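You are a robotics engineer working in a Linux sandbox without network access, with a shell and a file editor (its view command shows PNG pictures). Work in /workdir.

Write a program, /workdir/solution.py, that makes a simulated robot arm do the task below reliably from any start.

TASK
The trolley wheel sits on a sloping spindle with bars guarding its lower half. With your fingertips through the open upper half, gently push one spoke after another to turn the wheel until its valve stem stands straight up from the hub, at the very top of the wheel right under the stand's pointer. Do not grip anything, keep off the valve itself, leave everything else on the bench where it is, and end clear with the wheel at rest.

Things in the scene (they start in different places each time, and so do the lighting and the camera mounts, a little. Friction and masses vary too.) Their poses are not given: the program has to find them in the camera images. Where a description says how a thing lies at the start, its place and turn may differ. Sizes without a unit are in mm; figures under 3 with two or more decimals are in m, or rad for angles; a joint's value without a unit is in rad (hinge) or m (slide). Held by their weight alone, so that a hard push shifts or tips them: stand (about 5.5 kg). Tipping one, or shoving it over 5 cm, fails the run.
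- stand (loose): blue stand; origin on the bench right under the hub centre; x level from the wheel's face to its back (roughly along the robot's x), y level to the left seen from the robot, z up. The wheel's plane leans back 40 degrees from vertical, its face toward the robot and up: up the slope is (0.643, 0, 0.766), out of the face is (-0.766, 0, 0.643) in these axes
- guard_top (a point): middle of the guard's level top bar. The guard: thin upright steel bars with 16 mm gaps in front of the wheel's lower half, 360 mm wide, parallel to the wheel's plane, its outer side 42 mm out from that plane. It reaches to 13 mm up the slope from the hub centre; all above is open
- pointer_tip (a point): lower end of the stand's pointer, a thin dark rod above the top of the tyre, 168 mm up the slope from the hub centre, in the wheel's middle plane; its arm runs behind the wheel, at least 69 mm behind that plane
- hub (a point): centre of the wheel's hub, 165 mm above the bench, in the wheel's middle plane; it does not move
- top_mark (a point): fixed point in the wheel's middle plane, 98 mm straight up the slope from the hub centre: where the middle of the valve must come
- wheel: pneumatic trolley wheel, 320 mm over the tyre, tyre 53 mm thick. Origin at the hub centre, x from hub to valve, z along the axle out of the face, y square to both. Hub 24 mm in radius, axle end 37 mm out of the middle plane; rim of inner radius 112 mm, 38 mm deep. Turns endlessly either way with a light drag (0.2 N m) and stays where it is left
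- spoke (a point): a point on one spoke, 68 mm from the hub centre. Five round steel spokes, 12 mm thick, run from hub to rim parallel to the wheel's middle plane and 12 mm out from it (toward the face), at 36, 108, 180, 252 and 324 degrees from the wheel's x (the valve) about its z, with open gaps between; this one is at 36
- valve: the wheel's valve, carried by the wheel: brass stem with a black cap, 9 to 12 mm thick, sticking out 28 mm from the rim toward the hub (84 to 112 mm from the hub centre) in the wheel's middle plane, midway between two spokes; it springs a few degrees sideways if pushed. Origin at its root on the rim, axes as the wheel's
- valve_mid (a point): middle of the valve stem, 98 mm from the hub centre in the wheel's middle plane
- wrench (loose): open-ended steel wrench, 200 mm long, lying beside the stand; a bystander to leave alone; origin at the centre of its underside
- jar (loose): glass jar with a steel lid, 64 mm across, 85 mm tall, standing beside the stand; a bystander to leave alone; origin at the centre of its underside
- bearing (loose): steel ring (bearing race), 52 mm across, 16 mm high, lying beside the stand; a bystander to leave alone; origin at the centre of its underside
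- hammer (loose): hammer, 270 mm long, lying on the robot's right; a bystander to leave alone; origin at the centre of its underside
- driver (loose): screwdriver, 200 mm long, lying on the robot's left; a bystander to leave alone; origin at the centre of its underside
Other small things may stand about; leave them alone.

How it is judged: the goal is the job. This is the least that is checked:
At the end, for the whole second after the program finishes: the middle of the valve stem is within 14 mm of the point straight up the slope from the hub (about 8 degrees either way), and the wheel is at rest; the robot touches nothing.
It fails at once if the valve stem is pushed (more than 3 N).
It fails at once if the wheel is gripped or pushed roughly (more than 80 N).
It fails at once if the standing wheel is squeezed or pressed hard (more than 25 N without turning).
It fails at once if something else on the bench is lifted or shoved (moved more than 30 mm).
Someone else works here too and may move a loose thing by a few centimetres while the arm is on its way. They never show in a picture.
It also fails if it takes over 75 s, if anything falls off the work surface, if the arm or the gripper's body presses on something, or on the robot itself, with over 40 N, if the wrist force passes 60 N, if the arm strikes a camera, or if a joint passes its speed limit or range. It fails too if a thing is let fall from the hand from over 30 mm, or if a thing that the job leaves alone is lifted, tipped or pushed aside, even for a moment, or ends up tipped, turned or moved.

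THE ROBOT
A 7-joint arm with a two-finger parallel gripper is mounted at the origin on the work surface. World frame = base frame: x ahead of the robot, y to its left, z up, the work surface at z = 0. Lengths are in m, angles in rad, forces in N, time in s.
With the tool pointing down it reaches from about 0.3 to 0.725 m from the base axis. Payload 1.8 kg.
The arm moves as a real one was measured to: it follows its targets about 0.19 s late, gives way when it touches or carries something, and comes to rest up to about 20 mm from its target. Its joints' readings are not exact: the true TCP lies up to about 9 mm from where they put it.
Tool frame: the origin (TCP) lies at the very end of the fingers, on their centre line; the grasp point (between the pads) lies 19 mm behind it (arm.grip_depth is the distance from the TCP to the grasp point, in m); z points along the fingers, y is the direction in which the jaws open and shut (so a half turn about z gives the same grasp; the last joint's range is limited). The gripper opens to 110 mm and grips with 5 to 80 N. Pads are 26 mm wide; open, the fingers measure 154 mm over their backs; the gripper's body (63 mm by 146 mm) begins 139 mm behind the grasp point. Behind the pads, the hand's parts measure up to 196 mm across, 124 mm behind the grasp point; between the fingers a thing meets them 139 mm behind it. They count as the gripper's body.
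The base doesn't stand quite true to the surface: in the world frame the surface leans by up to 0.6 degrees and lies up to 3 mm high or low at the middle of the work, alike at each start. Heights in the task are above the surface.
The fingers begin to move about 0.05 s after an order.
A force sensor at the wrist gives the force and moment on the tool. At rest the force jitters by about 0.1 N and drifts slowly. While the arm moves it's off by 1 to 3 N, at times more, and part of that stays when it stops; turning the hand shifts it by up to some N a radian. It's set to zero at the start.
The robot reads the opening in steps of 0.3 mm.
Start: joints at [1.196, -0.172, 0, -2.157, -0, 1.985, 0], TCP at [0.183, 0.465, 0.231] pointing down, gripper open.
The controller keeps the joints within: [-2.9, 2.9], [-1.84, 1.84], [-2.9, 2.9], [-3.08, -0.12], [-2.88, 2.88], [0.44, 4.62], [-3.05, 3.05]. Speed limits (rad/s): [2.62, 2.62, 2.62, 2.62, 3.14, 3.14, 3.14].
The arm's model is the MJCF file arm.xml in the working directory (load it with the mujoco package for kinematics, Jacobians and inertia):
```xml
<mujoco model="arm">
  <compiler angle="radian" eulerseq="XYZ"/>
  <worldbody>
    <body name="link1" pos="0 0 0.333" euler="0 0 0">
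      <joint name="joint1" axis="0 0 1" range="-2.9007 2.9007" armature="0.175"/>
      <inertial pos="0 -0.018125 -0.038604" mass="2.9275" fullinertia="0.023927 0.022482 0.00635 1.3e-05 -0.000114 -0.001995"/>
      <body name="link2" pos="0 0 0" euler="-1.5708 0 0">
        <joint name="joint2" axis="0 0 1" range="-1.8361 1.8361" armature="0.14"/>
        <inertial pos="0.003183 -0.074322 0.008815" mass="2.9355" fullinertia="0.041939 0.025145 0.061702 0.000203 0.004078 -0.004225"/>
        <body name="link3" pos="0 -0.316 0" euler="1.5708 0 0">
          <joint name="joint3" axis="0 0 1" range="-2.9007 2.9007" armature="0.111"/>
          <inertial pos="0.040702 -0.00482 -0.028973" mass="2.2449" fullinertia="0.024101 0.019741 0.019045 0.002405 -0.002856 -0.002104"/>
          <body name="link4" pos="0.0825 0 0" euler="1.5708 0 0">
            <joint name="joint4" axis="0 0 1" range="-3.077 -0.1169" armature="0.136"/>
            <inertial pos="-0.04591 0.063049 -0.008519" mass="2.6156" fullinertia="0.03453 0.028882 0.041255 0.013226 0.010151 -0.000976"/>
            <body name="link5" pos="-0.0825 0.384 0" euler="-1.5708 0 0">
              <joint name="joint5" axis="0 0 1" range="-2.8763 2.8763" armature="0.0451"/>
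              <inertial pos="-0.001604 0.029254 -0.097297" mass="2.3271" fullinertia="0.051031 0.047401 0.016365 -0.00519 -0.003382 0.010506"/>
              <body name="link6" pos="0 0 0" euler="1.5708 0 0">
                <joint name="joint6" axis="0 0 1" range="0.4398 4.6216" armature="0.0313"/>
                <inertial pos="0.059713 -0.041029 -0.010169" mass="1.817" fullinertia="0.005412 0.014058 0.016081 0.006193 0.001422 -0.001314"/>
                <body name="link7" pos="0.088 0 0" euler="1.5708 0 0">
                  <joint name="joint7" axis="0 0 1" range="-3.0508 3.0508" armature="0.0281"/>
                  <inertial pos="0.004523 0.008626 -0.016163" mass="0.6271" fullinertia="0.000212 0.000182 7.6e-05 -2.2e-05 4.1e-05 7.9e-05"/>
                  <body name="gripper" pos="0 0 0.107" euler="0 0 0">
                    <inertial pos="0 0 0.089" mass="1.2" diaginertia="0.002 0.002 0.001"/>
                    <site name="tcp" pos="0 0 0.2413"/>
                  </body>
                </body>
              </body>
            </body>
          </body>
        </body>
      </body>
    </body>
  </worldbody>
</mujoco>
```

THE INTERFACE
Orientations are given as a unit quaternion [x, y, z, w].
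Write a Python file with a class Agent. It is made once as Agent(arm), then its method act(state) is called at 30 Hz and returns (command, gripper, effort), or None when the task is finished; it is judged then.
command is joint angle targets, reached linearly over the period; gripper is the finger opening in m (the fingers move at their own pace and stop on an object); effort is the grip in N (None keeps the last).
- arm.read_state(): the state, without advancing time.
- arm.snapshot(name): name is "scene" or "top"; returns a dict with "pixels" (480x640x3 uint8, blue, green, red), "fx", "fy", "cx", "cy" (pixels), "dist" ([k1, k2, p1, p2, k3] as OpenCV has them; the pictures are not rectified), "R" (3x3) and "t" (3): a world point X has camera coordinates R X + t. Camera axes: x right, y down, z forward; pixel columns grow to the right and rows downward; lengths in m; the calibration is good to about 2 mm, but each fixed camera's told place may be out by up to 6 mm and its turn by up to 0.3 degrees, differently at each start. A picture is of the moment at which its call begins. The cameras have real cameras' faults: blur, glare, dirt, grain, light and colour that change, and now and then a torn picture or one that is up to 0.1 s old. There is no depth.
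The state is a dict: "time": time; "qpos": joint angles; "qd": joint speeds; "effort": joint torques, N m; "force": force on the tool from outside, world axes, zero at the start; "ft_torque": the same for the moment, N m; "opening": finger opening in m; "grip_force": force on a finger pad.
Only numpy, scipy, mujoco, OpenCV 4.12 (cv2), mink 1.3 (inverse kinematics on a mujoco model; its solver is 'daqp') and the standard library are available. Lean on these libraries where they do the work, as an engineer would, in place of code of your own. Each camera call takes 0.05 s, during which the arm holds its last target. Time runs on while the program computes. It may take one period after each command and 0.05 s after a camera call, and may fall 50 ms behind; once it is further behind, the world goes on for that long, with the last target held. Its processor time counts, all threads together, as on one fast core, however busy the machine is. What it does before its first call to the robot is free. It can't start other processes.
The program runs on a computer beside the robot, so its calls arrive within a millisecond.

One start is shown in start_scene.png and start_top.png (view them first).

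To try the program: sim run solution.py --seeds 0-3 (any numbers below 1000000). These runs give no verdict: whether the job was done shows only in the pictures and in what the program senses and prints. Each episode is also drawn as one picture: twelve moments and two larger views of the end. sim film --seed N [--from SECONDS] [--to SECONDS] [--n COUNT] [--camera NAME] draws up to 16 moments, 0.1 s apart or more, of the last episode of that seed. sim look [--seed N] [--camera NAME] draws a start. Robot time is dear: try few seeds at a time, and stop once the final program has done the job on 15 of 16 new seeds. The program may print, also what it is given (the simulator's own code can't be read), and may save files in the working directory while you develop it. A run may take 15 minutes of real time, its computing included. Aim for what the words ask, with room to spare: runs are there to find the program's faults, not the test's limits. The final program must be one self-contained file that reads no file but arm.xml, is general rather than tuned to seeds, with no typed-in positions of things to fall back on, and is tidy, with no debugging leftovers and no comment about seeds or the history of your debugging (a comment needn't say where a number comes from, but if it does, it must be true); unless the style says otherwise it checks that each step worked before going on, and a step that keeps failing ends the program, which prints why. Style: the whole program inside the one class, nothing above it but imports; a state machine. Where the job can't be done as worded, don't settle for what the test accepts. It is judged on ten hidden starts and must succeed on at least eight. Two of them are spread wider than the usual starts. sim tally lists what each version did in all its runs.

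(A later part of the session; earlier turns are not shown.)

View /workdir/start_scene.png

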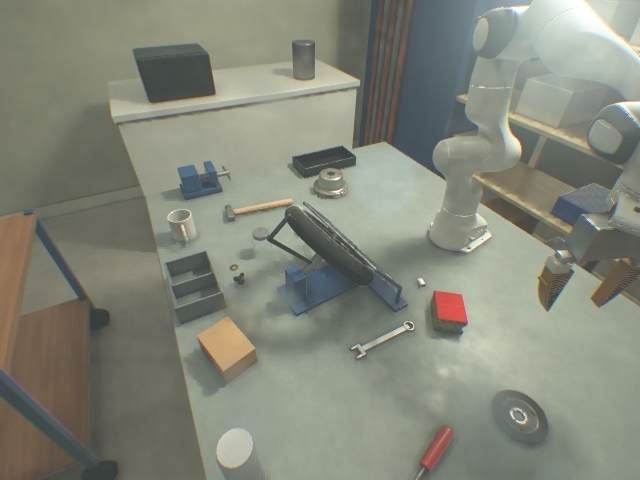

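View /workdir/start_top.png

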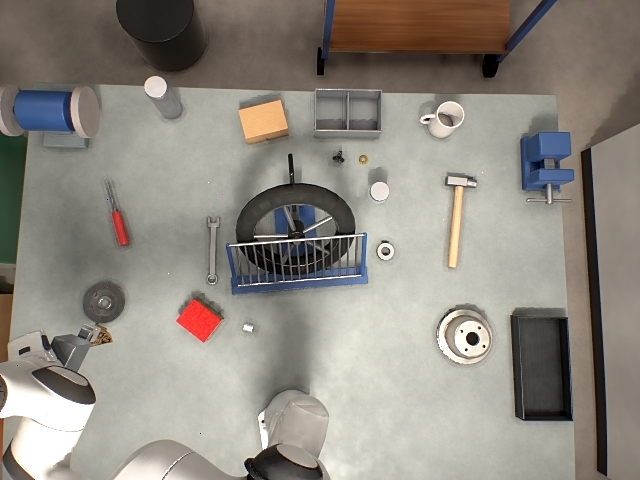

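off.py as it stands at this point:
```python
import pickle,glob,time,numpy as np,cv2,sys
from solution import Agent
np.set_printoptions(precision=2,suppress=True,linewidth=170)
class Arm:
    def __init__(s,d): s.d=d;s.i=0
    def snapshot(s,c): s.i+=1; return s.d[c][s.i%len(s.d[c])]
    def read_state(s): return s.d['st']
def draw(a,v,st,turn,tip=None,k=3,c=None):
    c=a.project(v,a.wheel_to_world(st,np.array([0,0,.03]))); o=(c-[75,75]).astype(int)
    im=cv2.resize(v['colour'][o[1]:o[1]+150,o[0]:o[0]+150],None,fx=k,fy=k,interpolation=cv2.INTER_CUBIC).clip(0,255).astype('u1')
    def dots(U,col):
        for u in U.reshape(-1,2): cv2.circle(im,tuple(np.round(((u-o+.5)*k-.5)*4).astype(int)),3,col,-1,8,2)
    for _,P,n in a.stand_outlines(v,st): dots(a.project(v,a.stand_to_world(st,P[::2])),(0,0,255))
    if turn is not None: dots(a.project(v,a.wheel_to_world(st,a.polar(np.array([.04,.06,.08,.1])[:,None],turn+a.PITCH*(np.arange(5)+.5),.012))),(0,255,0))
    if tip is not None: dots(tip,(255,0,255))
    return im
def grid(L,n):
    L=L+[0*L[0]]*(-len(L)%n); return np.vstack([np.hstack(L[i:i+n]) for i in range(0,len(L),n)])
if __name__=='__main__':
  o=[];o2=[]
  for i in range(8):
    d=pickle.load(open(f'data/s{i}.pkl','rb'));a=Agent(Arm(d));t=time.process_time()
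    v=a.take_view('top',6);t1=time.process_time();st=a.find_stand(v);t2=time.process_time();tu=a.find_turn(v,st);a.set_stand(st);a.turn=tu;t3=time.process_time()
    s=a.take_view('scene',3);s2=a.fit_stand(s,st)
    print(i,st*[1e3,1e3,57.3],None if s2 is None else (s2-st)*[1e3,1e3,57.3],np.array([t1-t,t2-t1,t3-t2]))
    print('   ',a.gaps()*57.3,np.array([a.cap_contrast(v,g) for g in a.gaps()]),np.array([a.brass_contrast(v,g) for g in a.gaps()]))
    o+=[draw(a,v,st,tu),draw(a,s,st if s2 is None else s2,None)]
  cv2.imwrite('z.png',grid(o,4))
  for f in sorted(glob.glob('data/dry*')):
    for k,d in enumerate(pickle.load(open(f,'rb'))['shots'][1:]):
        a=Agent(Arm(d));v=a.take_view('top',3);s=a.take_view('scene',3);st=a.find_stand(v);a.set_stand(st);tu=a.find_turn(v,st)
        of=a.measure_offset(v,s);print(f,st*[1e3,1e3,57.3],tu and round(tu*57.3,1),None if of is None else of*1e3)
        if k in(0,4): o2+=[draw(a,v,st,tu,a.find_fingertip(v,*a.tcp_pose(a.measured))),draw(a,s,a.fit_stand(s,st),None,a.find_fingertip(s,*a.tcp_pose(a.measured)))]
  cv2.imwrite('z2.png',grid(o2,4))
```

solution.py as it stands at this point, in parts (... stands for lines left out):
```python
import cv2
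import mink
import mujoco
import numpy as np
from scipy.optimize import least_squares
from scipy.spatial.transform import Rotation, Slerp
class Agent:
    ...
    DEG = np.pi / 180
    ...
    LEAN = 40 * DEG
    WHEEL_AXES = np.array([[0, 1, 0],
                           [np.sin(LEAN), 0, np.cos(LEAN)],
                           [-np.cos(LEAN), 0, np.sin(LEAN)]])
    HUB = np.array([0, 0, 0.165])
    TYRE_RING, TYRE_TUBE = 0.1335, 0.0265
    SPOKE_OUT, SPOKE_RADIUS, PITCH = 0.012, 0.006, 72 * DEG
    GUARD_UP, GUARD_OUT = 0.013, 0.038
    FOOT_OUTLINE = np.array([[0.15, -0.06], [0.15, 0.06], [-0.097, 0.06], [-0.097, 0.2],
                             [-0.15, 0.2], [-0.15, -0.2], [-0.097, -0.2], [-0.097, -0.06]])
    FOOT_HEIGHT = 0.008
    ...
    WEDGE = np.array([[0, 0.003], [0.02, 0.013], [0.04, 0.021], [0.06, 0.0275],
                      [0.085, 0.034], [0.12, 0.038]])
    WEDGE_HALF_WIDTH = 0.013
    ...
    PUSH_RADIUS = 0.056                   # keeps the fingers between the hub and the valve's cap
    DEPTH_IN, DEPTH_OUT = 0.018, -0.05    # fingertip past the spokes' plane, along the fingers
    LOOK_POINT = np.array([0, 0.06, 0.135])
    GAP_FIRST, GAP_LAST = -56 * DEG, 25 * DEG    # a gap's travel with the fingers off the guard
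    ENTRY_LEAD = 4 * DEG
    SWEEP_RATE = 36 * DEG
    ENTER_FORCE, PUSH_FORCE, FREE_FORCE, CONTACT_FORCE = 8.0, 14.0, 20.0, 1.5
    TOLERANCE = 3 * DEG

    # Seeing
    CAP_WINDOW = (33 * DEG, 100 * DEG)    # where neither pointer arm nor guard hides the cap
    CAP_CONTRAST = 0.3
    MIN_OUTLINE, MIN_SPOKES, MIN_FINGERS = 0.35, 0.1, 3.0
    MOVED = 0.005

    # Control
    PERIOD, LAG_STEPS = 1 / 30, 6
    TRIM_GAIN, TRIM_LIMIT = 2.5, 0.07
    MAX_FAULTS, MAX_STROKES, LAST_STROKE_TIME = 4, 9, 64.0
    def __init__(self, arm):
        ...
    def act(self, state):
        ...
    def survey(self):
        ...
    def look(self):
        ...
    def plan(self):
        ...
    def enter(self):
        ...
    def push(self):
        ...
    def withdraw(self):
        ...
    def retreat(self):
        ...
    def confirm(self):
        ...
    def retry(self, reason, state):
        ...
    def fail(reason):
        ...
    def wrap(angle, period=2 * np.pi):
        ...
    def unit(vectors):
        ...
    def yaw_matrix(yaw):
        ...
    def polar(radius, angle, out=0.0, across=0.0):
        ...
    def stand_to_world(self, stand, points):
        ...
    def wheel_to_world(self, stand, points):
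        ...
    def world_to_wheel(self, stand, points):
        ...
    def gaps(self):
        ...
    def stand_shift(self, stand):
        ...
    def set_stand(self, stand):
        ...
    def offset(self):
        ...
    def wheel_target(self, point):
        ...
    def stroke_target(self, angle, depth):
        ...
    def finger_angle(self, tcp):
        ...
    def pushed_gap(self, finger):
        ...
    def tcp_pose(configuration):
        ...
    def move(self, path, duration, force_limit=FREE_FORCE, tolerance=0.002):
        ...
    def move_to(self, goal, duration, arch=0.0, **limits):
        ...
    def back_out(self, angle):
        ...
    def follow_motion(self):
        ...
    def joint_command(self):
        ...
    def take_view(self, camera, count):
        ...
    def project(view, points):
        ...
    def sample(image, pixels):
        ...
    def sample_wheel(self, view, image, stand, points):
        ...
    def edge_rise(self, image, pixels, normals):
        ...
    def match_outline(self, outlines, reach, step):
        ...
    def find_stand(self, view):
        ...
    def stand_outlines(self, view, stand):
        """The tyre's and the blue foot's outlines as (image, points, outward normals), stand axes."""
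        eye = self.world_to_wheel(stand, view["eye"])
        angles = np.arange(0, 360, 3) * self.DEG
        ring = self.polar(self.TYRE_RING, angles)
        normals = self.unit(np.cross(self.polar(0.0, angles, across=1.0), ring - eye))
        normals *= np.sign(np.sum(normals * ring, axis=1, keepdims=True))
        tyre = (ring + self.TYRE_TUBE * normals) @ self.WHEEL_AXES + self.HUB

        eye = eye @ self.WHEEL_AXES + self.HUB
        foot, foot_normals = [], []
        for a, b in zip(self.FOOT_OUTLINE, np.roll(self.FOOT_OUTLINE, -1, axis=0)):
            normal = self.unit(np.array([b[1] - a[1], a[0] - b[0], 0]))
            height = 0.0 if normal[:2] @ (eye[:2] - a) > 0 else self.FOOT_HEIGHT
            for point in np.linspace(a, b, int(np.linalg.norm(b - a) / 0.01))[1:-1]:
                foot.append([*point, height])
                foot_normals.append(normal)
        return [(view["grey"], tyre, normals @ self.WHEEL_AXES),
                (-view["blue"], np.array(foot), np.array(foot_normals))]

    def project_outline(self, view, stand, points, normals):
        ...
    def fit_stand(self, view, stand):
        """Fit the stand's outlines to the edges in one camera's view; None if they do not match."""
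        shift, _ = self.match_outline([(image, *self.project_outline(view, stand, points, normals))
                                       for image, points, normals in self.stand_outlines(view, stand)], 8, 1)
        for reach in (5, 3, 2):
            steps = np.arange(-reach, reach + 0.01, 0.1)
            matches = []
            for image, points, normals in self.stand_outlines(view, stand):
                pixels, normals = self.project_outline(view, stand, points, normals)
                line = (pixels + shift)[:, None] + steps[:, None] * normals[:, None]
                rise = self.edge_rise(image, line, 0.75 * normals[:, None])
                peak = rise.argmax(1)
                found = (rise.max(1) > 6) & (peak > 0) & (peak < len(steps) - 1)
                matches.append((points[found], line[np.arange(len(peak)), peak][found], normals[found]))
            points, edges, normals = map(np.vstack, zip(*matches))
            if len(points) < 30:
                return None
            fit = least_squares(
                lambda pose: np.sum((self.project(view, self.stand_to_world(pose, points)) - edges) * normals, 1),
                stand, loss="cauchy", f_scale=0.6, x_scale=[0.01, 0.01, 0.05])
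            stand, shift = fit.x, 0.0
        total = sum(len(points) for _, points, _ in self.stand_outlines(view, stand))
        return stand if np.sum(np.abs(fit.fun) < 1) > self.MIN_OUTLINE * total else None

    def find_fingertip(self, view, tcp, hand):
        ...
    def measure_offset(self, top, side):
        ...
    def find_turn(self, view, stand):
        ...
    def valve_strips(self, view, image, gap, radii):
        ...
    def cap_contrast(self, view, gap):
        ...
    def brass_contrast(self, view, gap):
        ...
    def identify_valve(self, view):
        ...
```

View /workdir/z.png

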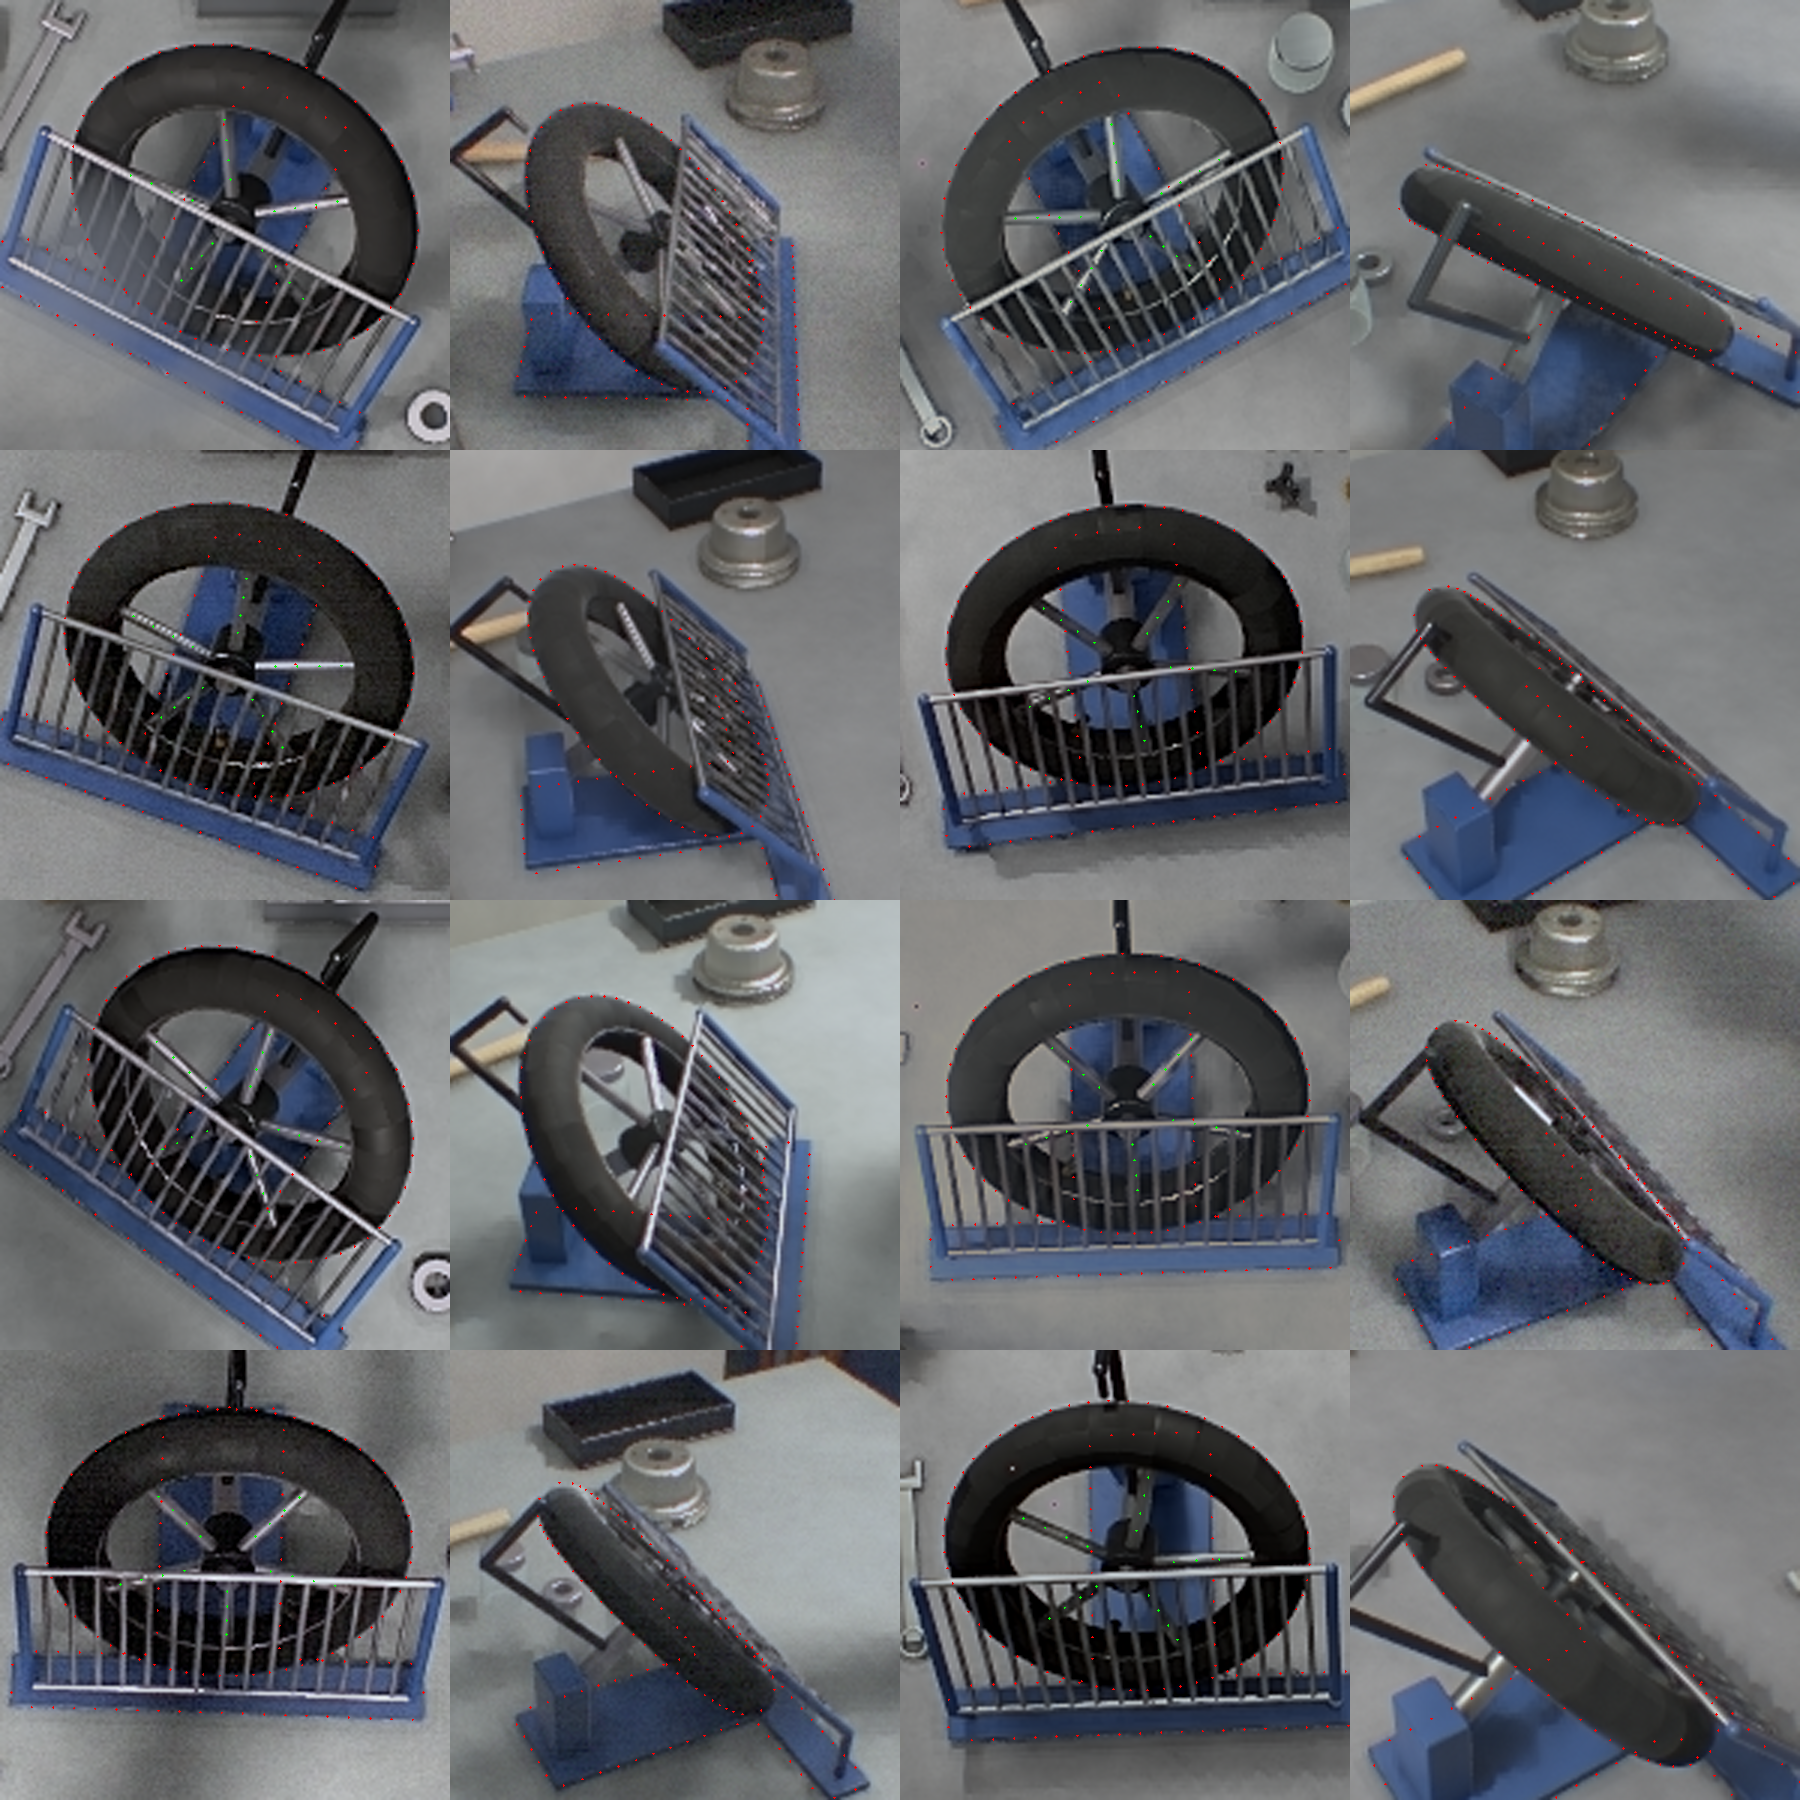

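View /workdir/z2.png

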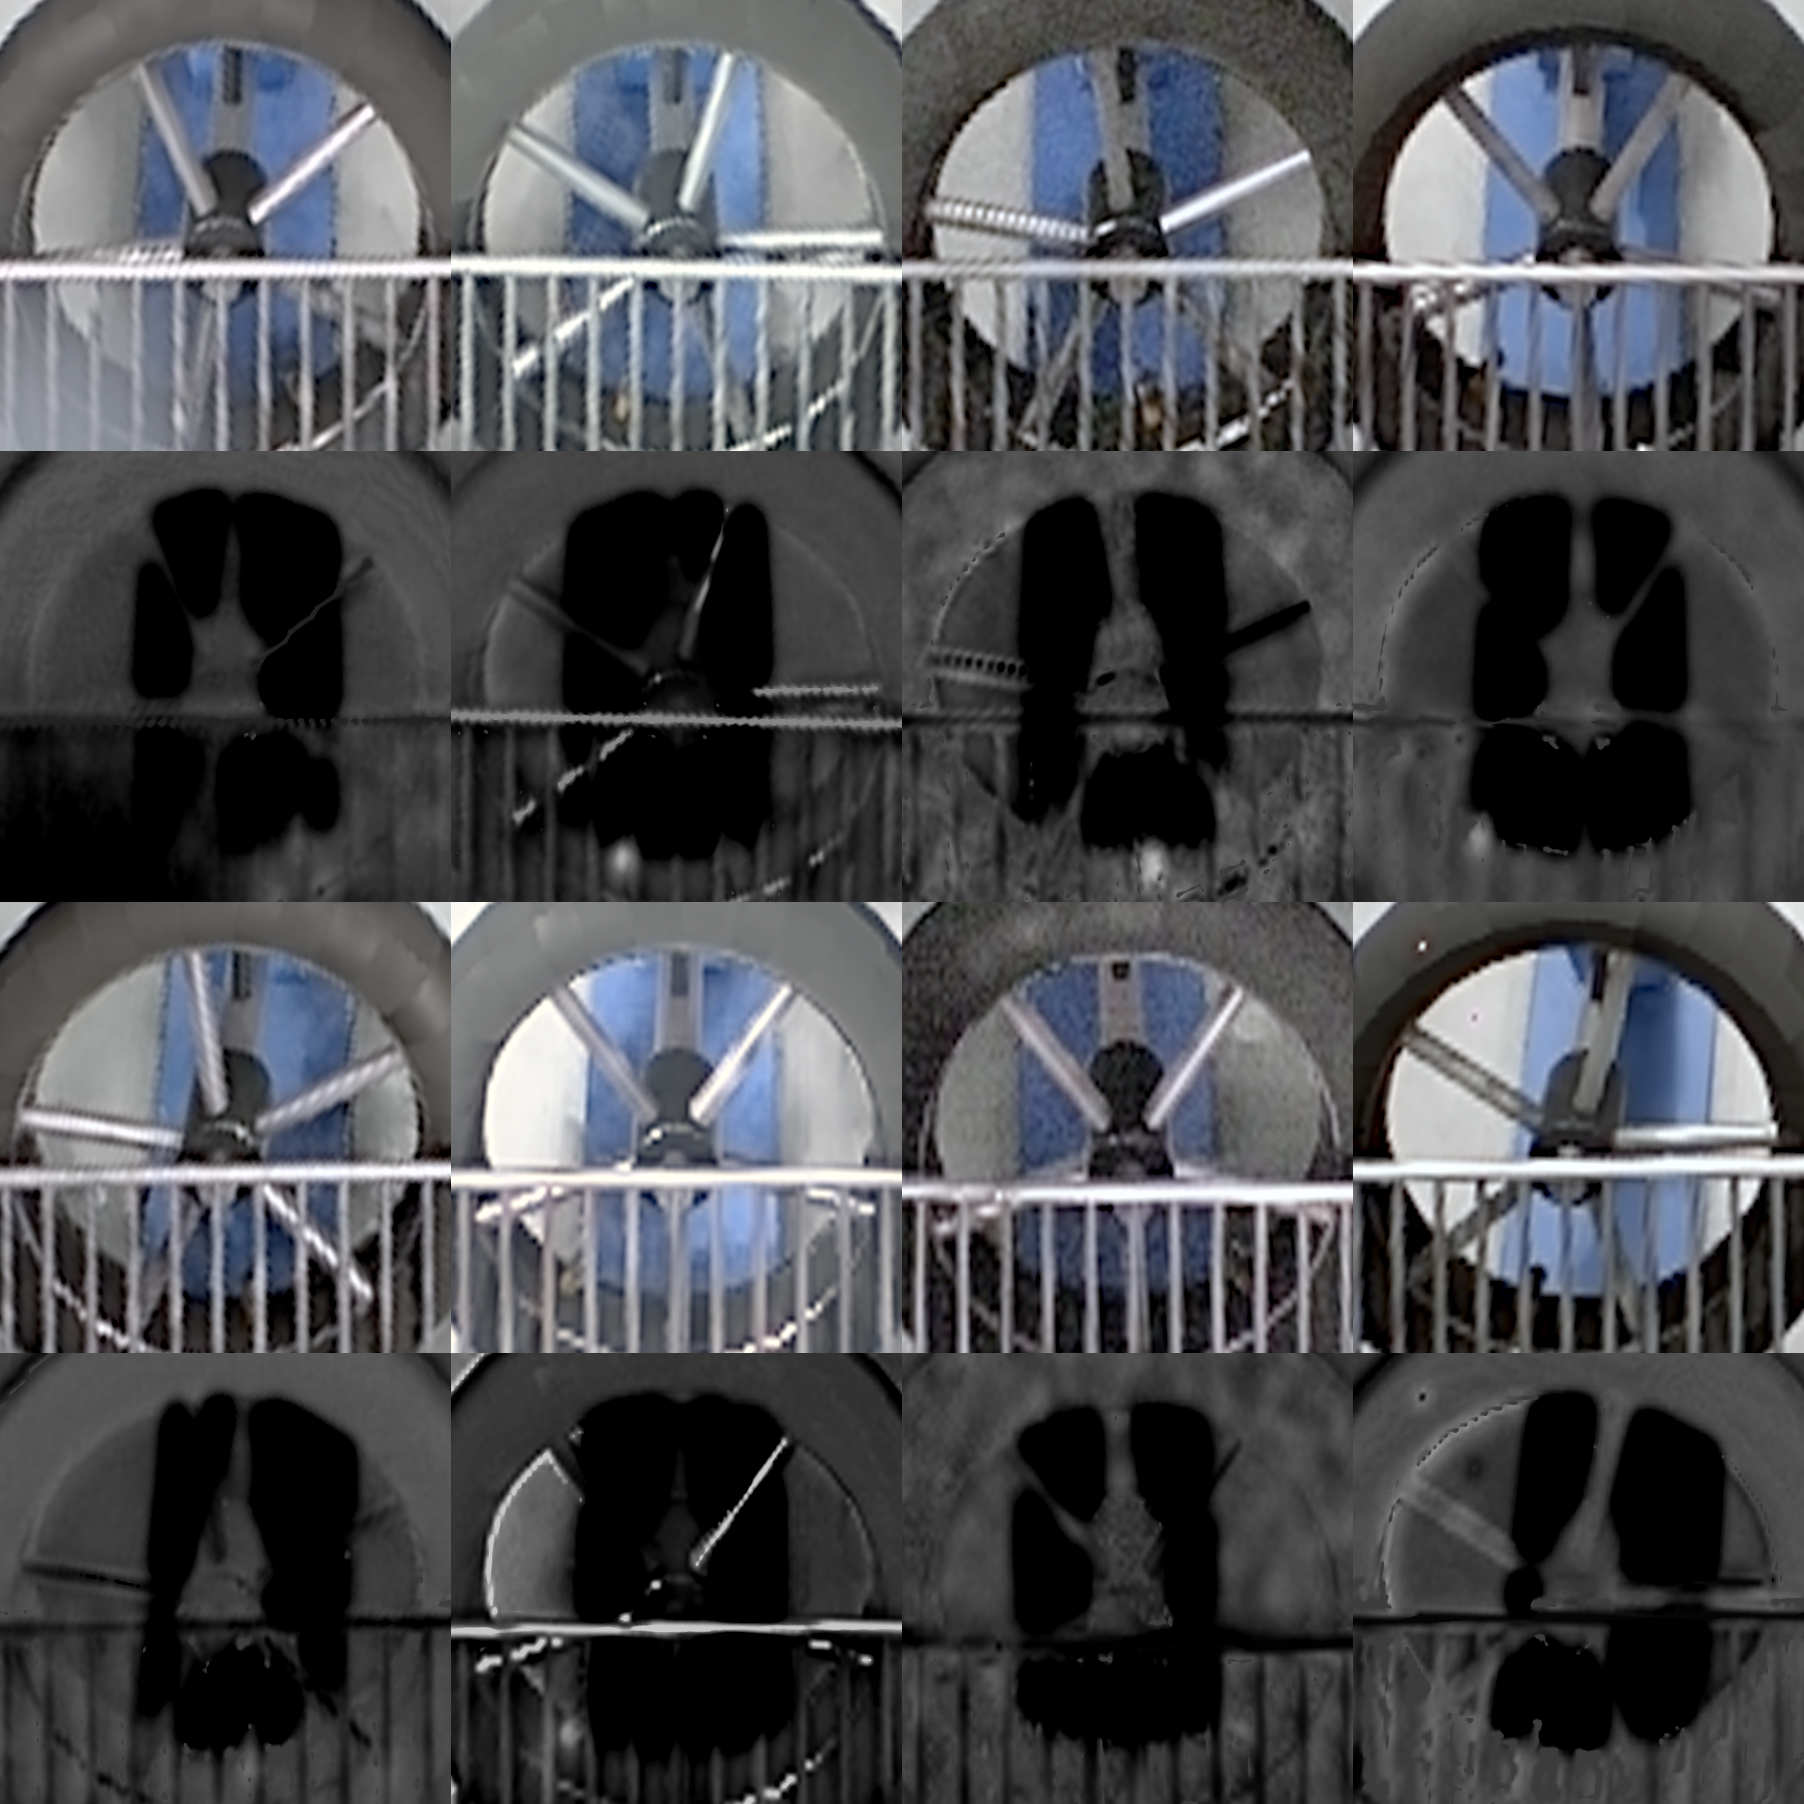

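```bash
cd /workdir; python - <<'E'
s=open('solution.py').read()
s=s.replace('''        return [(view["grey"], tyre, normals @ self.WHEEL_AXES),
                (-view["blue"], np.array(foot), np.array(foot_normals))]
''','''        foot, foot_normals = np.array(foot), np.array(foot_normals)
        sight_to_ring = np.cross(self.unit(foot - eye)[:, None], ring @ self.WHEEL_AXES + self.HUB - eye)
        in_sight = np.linalg.norm(sight_to_ring, axis=-1).min(1) > 1.2 * self.TYRE_TUBE
        return [(view["grey"], tyre, normals @ self.WHEEL_AXES),
                (-view["blue"], foot[in_sight], foot_normals[in_sight])]
''')
s=s.replace('''        total = sum(len(points) for _, points, _ in self.stand_outlines(view, stand))
        return stand if np.sum(np.abs(fit.fun) < 1) > self.MIN_OUTLINE * total else None''','''        self.dbg = np.sum(np.abs(fit.fun) < 1)
        return stand if np.sum(np.abs(fit.fun) < 1) > self.MIN_OUTLINE else None''').replace('MIN_FINGERS = 0.35','MIN_FINGERS = 45')
open('solution.py','w').write(s)
s=open('off.py').read()
s=s.replace("a.set_stand(st);tu=a.find_turn(v,st)\n","a.set_stand(st);tu=a.find_turn(v,st);print(a.dbg,end=' ')\n").replace("print(f,st","print(a.dbg,f,st")
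s=s.replace("    o+=[draw","""    L=np.linspace(-.165,.165,60)[:,None];r=[]
    for s0 in(.008,-.153):
        U=s0+np.linspace(-.008,.008,81);g=a.sample_wheel(v,v['grey'],st,np.stack(np.broadcast_arrays(L,U,.038),-1));r.append(np.polyfit(L[:,0],U[g.argmax(1)],1)*[57.3,1e3])
    print('    bars',r,a.dbg)
    o+=[draw""")
open('off.py','w').write(s)
E
python off.py
```

View /workdir/z2.png

```text
0 [594.35 -83.44 -28.03] [-11.86  -4.1    0.35] [0.04 0.25 0.02]
    [ -11.19   60.81  132.82 -155.21  -83.2 ] [-0.1  -0.12  0.01  0.56  0.04] [-0.62  0.02  1.03  3.4   0.29]
    bars [array([-0.2 ,  9.03]), array([  -0.08, -151.54])] 143
1 [567.31  41.99  27.35] [  7.97 -15.89   2.62] [0.04 0.22 0.02]
    [  20.5    92.5   164.51 -123.51  -51.51] [ 0.12  0.12 -0.04 -0.   -0.05] [ 0.27  0.44 14.85  0.9   0.3 ]
    bars [array([-0.19,  9.68]), array([  -0.17, -150.7 ])] 85
2 [579.49 -80.25 -18.78] [-7.13 12.4   1.7 ] [0.04 0.24 0.02]
    [ -28.27   43.74  115.74 -172.28 -100.27] [-0.38 -0.07 -0.15  0.48  0.04] [ 0.01  3.7   1.99 16.41  4.24]
    bars [array([-0.19,  9.17]), array([   0.01, -151.49])] 108
3 [553.64  18.43   8.16] [-0.41  2.97  0.78] [0.08 0.25 0.02]
    [   4.08   76.08  148.09 -139.93  -67.93] [ 0.32  0.01  0.57  0.29 -0.17] [ 2.67  0.45  9.78 -0.01  0.65]
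    bars [array([ 0.11, 10.76]), array([   0.16, -150.51])] 142
4 [585.15 -30.87 -35.46] [-3.91 -7.65  0.45] [0.11 0.25 0.02]
    [ -28.36   43.65  115.65 -172.37 -100.36] [-0.01 -0.01  0.18  0.6   0.06] [-0.37 -0.17  0.91  6.86  3.83]
    bars [array([0.17, 9.13]), array([   0.06, -150.89])] 137
5 [514.5   16.35   0.84] [ 2.34 -8.89  0.32] [0.09 0.26 0.02]
    [   2.56   74.57  146.57 -141.45  -69.44] [ 0.46 -0.   -0.18  0.02 -0.04] [3.2  1.68 5.04 1.2  0.39]
    bars [array([-0.13, 10.38]), array([   0.04, -149.84])] 120
6 [445.41 -96.29  -1.19] [ 5.68 -5.22 -0.03] [0.44 0.21 0.01]
    [   2.32   74.32  146.33 -141.69  -69.69] [ 0.71  0.03 -0.27 -0.02 -0.1 ] [ 2.69  0.99  1.31  6.07 -0.93]
    bars [array([-0.11,  7.77]), array([   0.06, -151.93])] 120
7 [559.14 160.38   3.56] [-9.29  2.36  0.43] [0.41 0.22 0.02]
    [  19.8    91.81  163.81 -124.21  -52.2 ] [0.06 0.   0.87 0.03 0.04] [2.95 3.72 3.43 1.29 4.11]
    bars [array([-0.05, 10.6 ]), array([   0.01, -148.98])] 99
140 120 data/dry244553.pkl [514.41  16.4    0.8 ] 1.7 [ 2.82 -2.65  5.11]
138 118 data/dry244553.pkl [514.36  16.44   0.82] 1.7 [ 3.15 -2.    5.61]
131 120 data/dry244553.pkl [514.51  16.44   0.85] 1.6 [ 3.41 -2.81  5.27]
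137 119 data/dry244553.pkl [514.44  16.68   0.77] 2.1 [ 3.12 -1.02  5.95]
174 115 data/dry244553.pkl [514.5   16.4    0.85] 1.6 [ 2.24 -4.48  5.02]
133 118 data/dry404667.pkl [445.69 -96.25  -1.14] 2.2 [ 3.2  -4.74  9.87]
119 125 data/dry404667.pkl [445.74 -96.17  -0.96] 2.4 [ 3.27 -3.24  8.24]
130 127 data/dry404667.pkl [445.9  -96.29  -0.93] 3.4 [ 2.26 -4.57  8.05]
126 124 data/dry404667.pkl [445.61 -96.19  -1.27] 2.1 [ 3.21 -2.79  8.28]
161 126 data/dry404667.pkl [445.63 -96.21  -1.31] 2.4 [ 1.63 -5.91  9.1 ]
131 81 data/dry86262.pkl [567.14  41.75  27.39] 20.5 [  7.77 -13.27  10.2 ]
129 80 data/dry86262.pkl [567.07  41.61  27.57] 20.4 [  7.51 -12.63  10.14]
121 82 data/dry86262.pkl [567.02  41.4   27.75] 20.5 [  8.34 -12.09   7.98]
141 75 data/dry86262.pkl [566.91  41.83  27.55] 20.2 [  8.15 -11.15  12.67]
164 81 data/dry86262.pkl [567.21  41.8   27.41] 20.5 [  8.63 -14.37  11.15]
```

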